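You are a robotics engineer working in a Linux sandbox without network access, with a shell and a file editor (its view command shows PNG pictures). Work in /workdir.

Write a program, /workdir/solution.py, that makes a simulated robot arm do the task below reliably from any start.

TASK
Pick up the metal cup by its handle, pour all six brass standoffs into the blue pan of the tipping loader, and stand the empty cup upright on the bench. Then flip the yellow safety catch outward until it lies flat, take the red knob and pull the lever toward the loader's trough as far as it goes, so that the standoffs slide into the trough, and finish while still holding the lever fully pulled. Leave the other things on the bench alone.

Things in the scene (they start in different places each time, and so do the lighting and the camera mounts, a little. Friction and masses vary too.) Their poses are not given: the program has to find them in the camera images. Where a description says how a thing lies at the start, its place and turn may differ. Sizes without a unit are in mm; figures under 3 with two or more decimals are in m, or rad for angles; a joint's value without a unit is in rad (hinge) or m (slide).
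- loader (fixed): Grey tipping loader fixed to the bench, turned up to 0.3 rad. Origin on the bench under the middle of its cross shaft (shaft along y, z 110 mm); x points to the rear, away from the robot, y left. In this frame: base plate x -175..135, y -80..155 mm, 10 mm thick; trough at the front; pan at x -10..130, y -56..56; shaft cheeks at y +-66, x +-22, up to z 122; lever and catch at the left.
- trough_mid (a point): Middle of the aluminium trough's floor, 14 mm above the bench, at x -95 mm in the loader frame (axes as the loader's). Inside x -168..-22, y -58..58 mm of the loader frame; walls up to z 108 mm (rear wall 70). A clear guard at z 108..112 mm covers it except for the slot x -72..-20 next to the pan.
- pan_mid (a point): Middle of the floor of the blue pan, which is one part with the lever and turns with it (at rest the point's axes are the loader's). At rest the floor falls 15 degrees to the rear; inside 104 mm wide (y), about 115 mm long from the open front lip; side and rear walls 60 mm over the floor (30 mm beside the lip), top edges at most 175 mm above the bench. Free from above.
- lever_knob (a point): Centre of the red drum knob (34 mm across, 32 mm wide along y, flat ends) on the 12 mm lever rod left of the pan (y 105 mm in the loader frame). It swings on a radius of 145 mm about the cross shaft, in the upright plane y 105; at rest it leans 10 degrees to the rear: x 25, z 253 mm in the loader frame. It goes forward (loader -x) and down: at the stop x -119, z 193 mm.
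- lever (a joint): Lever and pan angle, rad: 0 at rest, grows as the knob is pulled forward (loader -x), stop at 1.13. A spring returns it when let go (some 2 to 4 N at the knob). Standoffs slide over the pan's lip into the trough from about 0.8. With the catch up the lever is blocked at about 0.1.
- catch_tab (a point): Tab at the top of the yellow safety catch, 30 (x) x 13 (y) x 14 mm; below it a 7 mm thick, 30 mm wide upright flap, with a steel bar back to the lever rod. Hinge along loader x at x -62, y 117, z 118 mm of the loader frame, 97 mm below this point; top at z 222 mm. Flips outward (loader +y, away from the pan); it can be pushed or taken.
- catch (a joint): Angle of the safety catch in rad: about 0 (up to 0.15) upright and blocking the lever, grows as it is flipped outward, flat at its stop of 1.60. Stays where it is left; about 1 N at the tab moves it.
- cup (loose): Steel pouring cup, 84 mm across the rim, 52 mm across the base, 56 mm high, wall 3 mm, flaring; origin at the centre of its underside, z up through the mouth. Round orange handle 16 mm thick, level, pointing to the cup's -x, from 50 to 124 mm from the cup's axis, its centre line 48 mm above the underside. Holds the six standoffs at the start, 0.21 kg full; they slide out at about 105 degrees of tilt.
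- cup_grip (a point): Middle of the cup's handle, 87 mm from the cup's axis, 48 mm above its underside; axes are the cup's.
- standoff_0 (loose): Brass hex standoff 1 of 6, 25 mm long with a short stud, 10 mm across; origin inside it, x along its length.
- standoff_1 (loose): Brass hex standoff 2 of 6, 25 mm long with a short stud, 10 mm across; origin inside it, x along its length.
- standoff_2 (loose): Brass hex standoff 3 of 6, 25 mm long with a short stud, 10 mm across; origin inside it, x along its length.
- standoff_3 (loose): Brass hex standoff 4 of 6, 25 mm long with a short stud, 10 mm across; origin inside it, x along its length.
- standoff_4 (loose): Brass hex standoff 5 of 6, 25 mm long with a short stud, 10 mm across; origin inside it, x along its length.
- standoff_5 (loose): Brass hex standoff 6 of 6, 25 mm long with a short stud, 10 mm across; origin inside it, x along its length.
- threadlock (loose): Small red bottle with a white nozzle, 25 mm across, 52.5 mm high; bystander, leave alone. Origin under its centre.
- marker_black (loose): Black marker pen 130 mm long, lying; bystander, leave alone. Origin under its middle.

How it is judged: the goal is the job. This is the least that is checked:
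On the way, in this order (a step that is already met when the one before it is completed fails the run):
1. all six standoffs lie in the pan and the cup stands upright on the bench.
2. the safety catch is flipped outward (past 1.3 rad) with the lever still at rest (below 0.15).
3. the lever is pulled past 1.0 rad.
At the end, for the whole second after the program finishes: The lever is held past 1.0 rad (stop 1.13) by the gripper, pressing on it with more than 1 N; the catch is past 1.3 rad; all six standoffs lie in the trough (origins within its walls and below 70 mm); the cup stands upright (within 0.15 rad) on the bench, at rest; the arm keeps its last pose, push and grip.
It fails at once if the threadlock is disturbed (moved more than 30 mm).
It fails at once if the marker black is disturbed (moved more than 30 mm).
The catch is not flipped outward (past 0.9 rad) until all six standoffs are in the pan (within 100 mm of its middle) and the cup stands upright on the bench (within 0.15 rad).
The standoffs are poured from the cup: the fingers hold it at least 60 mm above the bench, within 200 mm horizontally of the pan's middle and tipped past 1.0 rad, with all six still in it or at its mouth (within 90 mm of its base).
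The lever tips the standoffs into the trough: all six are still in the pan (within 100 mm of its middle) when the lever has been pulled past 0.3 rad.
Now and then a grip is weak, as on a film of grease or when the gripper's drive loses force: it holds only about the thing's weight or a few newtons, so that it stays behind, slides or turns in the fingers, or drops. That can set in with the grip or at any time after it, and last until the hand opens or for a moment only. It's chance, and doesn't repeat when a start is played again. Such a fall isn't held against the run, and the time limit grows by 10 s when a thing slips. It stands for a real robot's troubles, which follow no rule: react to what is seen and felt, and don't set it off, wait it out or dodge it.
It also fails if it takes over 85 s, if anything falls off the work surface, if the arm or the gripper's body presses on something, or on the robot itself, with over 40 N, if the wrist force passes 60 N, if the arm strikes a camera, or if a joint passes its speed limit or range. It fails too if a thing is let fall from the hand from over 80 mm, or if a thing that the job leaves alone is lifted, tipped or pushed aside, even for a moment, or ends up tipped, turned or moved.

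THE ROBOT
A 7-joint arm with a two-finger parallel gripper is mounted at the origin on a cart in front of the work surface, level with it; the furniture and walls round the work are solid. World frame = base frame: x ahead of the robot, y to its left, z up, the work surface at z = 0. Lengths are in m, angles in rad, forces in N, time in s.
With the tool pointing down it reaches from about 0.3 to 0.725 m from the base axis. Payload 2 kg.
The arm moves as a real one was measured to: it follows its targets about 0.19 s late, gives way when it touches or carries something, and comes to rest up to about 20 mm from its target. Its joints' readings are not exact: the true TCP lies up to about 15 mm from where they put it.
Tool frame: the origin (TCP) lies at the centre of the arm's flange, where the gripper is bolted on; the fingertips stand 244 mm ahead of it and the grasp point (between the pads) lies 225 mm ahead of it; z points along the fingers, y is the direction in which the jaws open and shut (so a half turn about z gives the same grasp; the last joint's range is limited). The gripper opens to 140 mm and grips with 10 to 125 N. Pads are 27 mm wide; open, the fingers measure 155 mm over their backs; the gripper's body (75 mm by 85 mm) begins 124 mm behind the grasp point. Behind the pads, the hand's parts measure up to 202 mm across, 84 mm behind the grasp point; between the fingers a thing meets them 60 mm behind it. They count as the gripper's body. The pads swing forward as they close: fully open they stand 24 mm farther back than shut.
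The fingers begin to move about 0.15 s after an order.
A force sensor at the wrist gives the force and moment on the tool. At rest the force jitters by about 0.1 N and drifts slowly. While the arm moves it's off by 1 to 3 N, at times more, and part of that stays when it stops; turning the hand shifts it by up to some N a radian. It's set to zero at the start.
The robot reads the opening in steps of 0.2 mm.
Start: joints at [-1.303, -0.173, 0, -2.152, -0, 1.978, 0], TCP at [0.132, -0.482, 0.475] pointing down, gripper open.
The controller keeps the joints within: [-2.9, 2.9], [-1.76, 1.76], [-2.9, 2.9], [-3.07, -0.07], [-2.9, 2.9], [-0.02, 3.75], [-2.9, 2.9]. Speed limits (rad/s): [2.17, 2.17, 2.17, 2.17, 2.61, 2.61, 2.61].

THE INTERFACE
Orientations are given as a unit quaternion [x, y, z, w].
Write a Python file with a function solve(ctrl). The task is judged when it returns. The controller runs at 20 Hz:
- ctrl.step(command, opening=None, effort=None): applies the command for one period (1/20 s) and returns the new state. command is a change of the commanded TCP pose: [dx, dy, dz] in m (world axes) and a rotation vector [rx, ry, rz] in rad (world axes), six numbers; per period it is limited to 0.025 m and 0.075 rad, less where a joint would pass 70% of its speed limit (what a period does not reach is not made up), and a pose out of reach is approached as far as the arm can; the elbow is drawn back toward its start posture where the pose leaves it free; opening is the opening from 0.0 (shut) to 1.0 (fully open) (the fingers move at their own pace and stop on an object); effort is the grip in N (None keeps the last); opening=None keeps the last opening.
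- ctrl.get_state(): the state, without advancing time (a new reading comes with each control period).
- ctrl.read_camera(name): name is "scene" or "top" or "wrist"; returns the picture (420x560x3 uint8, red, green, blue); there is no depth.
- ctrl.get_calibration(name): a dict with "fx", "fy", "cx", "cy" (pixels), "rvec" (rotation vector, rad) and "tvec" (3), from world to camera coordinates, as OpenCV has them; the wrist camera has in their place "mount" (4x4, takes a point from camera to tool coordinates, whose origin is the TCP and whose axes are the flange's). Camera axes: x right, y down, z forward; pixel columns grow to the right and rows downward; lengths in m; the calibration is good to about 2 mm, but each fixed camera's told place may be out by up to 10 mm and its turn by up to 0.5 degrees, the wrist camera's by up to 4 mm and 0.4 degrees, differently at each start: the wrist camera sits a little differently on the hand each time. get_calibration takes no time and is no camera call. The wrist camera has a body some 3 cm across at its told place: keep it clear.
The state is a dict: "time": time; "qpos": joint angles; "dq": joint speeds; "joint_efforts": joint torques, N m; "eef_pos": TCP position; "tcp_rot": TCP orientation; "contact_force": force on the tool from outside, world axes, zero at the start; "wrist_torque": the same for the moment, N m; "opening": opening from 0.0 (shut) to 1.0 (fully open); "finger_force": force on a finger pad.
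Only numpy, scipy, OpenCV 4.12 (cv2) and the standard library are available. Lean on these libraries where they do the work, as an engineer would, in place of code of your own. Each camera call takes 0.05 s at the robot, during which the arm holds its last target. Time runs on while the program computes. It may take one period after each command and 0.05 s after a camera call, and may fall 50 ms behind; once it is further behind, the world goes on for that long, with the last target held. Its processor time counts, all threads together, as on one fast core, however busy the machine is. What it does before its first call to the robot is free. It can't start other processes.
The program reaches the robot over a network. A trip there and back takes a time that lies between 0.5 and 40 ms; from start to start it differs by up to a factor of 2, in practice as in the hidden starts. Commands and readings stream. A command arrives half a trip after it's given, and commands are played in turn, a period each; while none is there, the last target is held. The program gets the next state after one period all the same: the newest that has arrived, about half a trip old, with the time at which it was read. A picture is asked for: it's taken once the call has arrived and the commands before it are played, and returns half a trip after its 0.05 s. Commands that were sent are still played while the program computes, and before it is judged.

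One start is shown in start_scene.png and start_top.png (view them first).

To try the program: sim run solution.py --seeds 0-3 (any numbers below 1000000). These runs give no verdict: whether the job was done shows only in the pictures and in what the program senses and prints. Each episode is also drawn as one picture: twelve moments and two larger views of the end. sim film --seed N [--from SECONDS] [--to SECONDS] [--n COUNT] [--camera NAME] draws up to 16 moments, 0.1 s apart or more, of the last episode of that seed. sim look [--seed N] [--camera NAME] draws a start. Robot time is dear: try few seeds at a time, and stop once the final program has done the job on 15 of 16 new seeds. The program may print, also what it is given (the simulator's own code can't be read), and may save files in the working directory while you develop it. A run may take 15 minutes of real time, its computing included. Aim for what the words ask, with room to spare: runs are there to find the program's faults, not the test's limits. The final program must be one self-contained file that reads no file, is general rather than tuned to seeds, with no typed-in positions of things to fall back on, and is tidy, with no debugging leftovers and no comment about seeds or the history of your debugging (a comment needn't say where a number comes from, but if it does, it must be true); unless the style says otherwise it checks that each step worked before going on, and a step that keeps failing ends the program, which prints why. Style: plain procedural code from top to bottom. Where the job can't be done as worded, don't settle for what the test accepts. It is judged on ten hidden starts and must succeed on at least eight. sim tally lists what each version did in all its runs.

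View /workdir/start_scene.png

View /workdir/start_top.png

```bash
cd /workdir; ls -la; sim --help; sim run --help; sim film --help; sim look --help; nproc; python3 -c "import cv2, scipy, numpy; print(cv2.__version__, scipy.__version__, numpy.__version__)"
```

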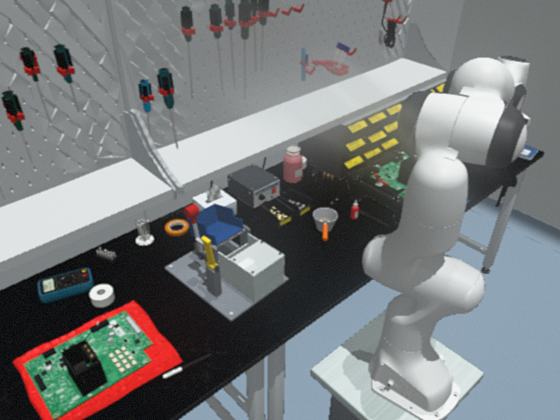

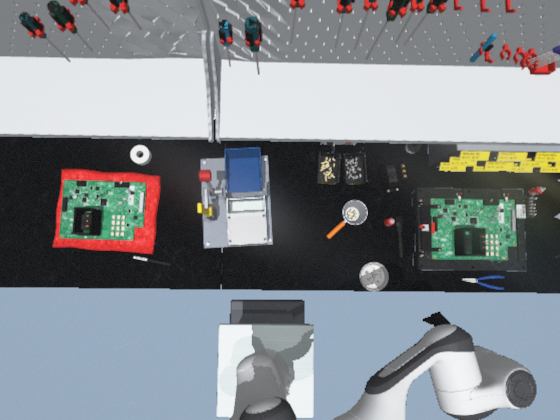

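```text
total 728
drwxr-xr-x  3 agent agent   4096 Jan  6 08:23 .
drwxr-xr-x 23 root  root    4096 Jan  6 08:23 ..
drwxr-xr-x  2 agent agent   4096 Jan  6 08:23 pics
-rw-r--r--  1 agent agent 390733 Jan  1  1970 start_scene.png
-rw-r--r--  1 agent agent 338364 Jan  1  1970 start_top.png
usage: sim [-h] {run,look,film,tally} ...

positional arguments:
  {run,look,film,tally}

options:
  -h, --help            show this help message and exit
usage: sim run [-h] [--seeds SEEDS] [--film] program

positional arguments:
  program

options:
  -h, --help     show this help message and exit
  --seeds SEEDS
  --film
usage: sim film [-h] [--seed SEED] [--from START] [--to STOP] [--n N]
                [--camera CAMERA]

options:
  -h, --help       show this help message and exit
  --seed SEED
  --from START
  --to STOP
  --n N
  --camera CAMERA
usage: sim look [-h] [--seed SEED] [--camera CAMERA]

options:
  -h, --help       show this help message and exit
  --seed SEED
  --camera CAMERA
4
4.12.0 1.16.1 2.3.5
```

```bash
cd /workdir; for s in 0 1 2 3 4 5 6 7; do sim look --seed $s --camera top; done; sim look --seed 0 --camera wrist; sim look --seed 0;  ls -la pics
cat > probe.py <<'E'
import numpy as np, cv2
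def solve(ctrl):
    print(ctrl.get_state())
    for n in ("scene","top","wrist"):
        print(n, ctrl.get_calibration(n))
        cv2.imwrite(f"p_{n}.png", ctrl.read_camera(n)[:,:,::-1])
E
sim run probe.py --seeds 0
```

```text
picture: /workdir/pics/look_1.png
picture: /workdir/pics/look_2.png
picture: /workdir/pics/look_3.png
picture: /workdir/pics/look_4.png
picture: /workdir/pics/look_5.png
picture: /workdir/pics/look_6.png
picture: /workdir/pics/look_7.png
picture: /workdir/pics/look_8.png
picture: /workdir/pics/look_9.png
picture: /workdir/pics/look_10.png
total 3396
drwxr-xr-x 2 agent agent   4096 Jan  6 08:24 .
drwxr-xr-x 3 agent agent   4096 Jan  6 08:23 ..
-rw-r--r-- 1 agent agent 339014 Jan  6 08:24 look_1.png
-rw-r--r-- 1 agent agent 383080 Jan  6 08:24 look_10.png
-rw-r--r-- 1 agent agent 342207 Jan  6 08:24 look_2.png
-rw-r--r-- 1 agent agent 348145 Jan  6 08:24 look_3.png
-rw-r--r-- 1 agent agent 338892 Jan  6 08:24 look_4.png
-rw-r--r-- 1 agent agent 349325 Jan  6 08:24 look_5.png
-rw-r--r-- 1 agent agent 346835 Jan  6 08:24 look_6.png
-rw-r--r-- 1 agent agent 332761 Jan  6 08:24 look_7.png
-rw-r--r-- 1 agent agent 342324 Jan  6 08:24 look_8.png
-rw-r--r-- 1 agent agent 331180 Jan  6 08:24 look_9.png
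seed 0: ran (1.52 s)
  peaks (forces smoothed over 0.04 s; joint_speed as a share of its limit): {'wrist_N': 0.06, 'joint_speed': 0.0}
  printed:
    {'time': 0.0, 'qpos': array([-1.30300764e+00, -1.70621250e-01,  1.47946221e-05, -2.15260921e+00,
           -1.74954562e-07,  1.97839718e+00,  1.45481356e-05]), 'dq': array([-3.65427306e-03, -1.45931828e-03, -3.17801512e-03, -7.80734388e-05,
            1.72925392e-03,  5.32906934e-03,  2.59075108e-04]), 'joint_efforts': array([-1.99862618e-02, -2.62459515e+01, -1.82151397e-01,  2.41938348e+01,
            6.47840961e-01,  2.63059774e+00, -2.74658751e-02]), 'eef_pos': array([ 0.13236787, -0.48239844,  0.47327596]), 'tcp_rot': array([ 0.79517155, -0.60638187, -0.00142847, -0.00108761]), 'contact_force': array([0., 0., 0.]), 'wrist_torque': array([-0.00152784, -0.00098826, -0.00229811]), 'finger_force': 0.0, 'opening': 0.9999428571428571}
    scene {'fx': 500.3338753371613, 'fy': 500.3338753371613, 'cx': 271.8995636201391, 'cy': 215.38640953619446, 'rvec': array([ 0.99550403, -2.32244771,  1.12985068]), 'tvec': array([0.29883505, 0.34962   , 1.24625453])}
    top {'fx': 429.1664394834466, 'fy': 429.1664394834466, 'cx': 278.1313051084044, 'cy': 213.07667638954615, 'rvec': array([ 2.16855092, -2.16877548,  0.11453159]), 'tvec': array([-0.00978872,  0.53263084,  1.42429636])}
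    wrist {'fx': 445.3076298890715, 'fy': 445.3076298890715, 'cx': 279.62330014816905, 'cy': 217.62678552058713, 'mount': array([[-4.58154145e-04,  9.77634888e-01,  2.10308856e-01,
            -7.05840050e-02],
           [-9.99999806e-01, -5.36798840e-04,  3.16863583e-04,
             1.17015717e-02],
           [ 4.22670444e-04, -2.10308670e-01,  9.77634944e-01,
             2.03933637e-02],
           [ 0.00000000e+00,  0.00000000e+00,  0.00000000e+00,
             1.00000000e+00]])}
1 run
```

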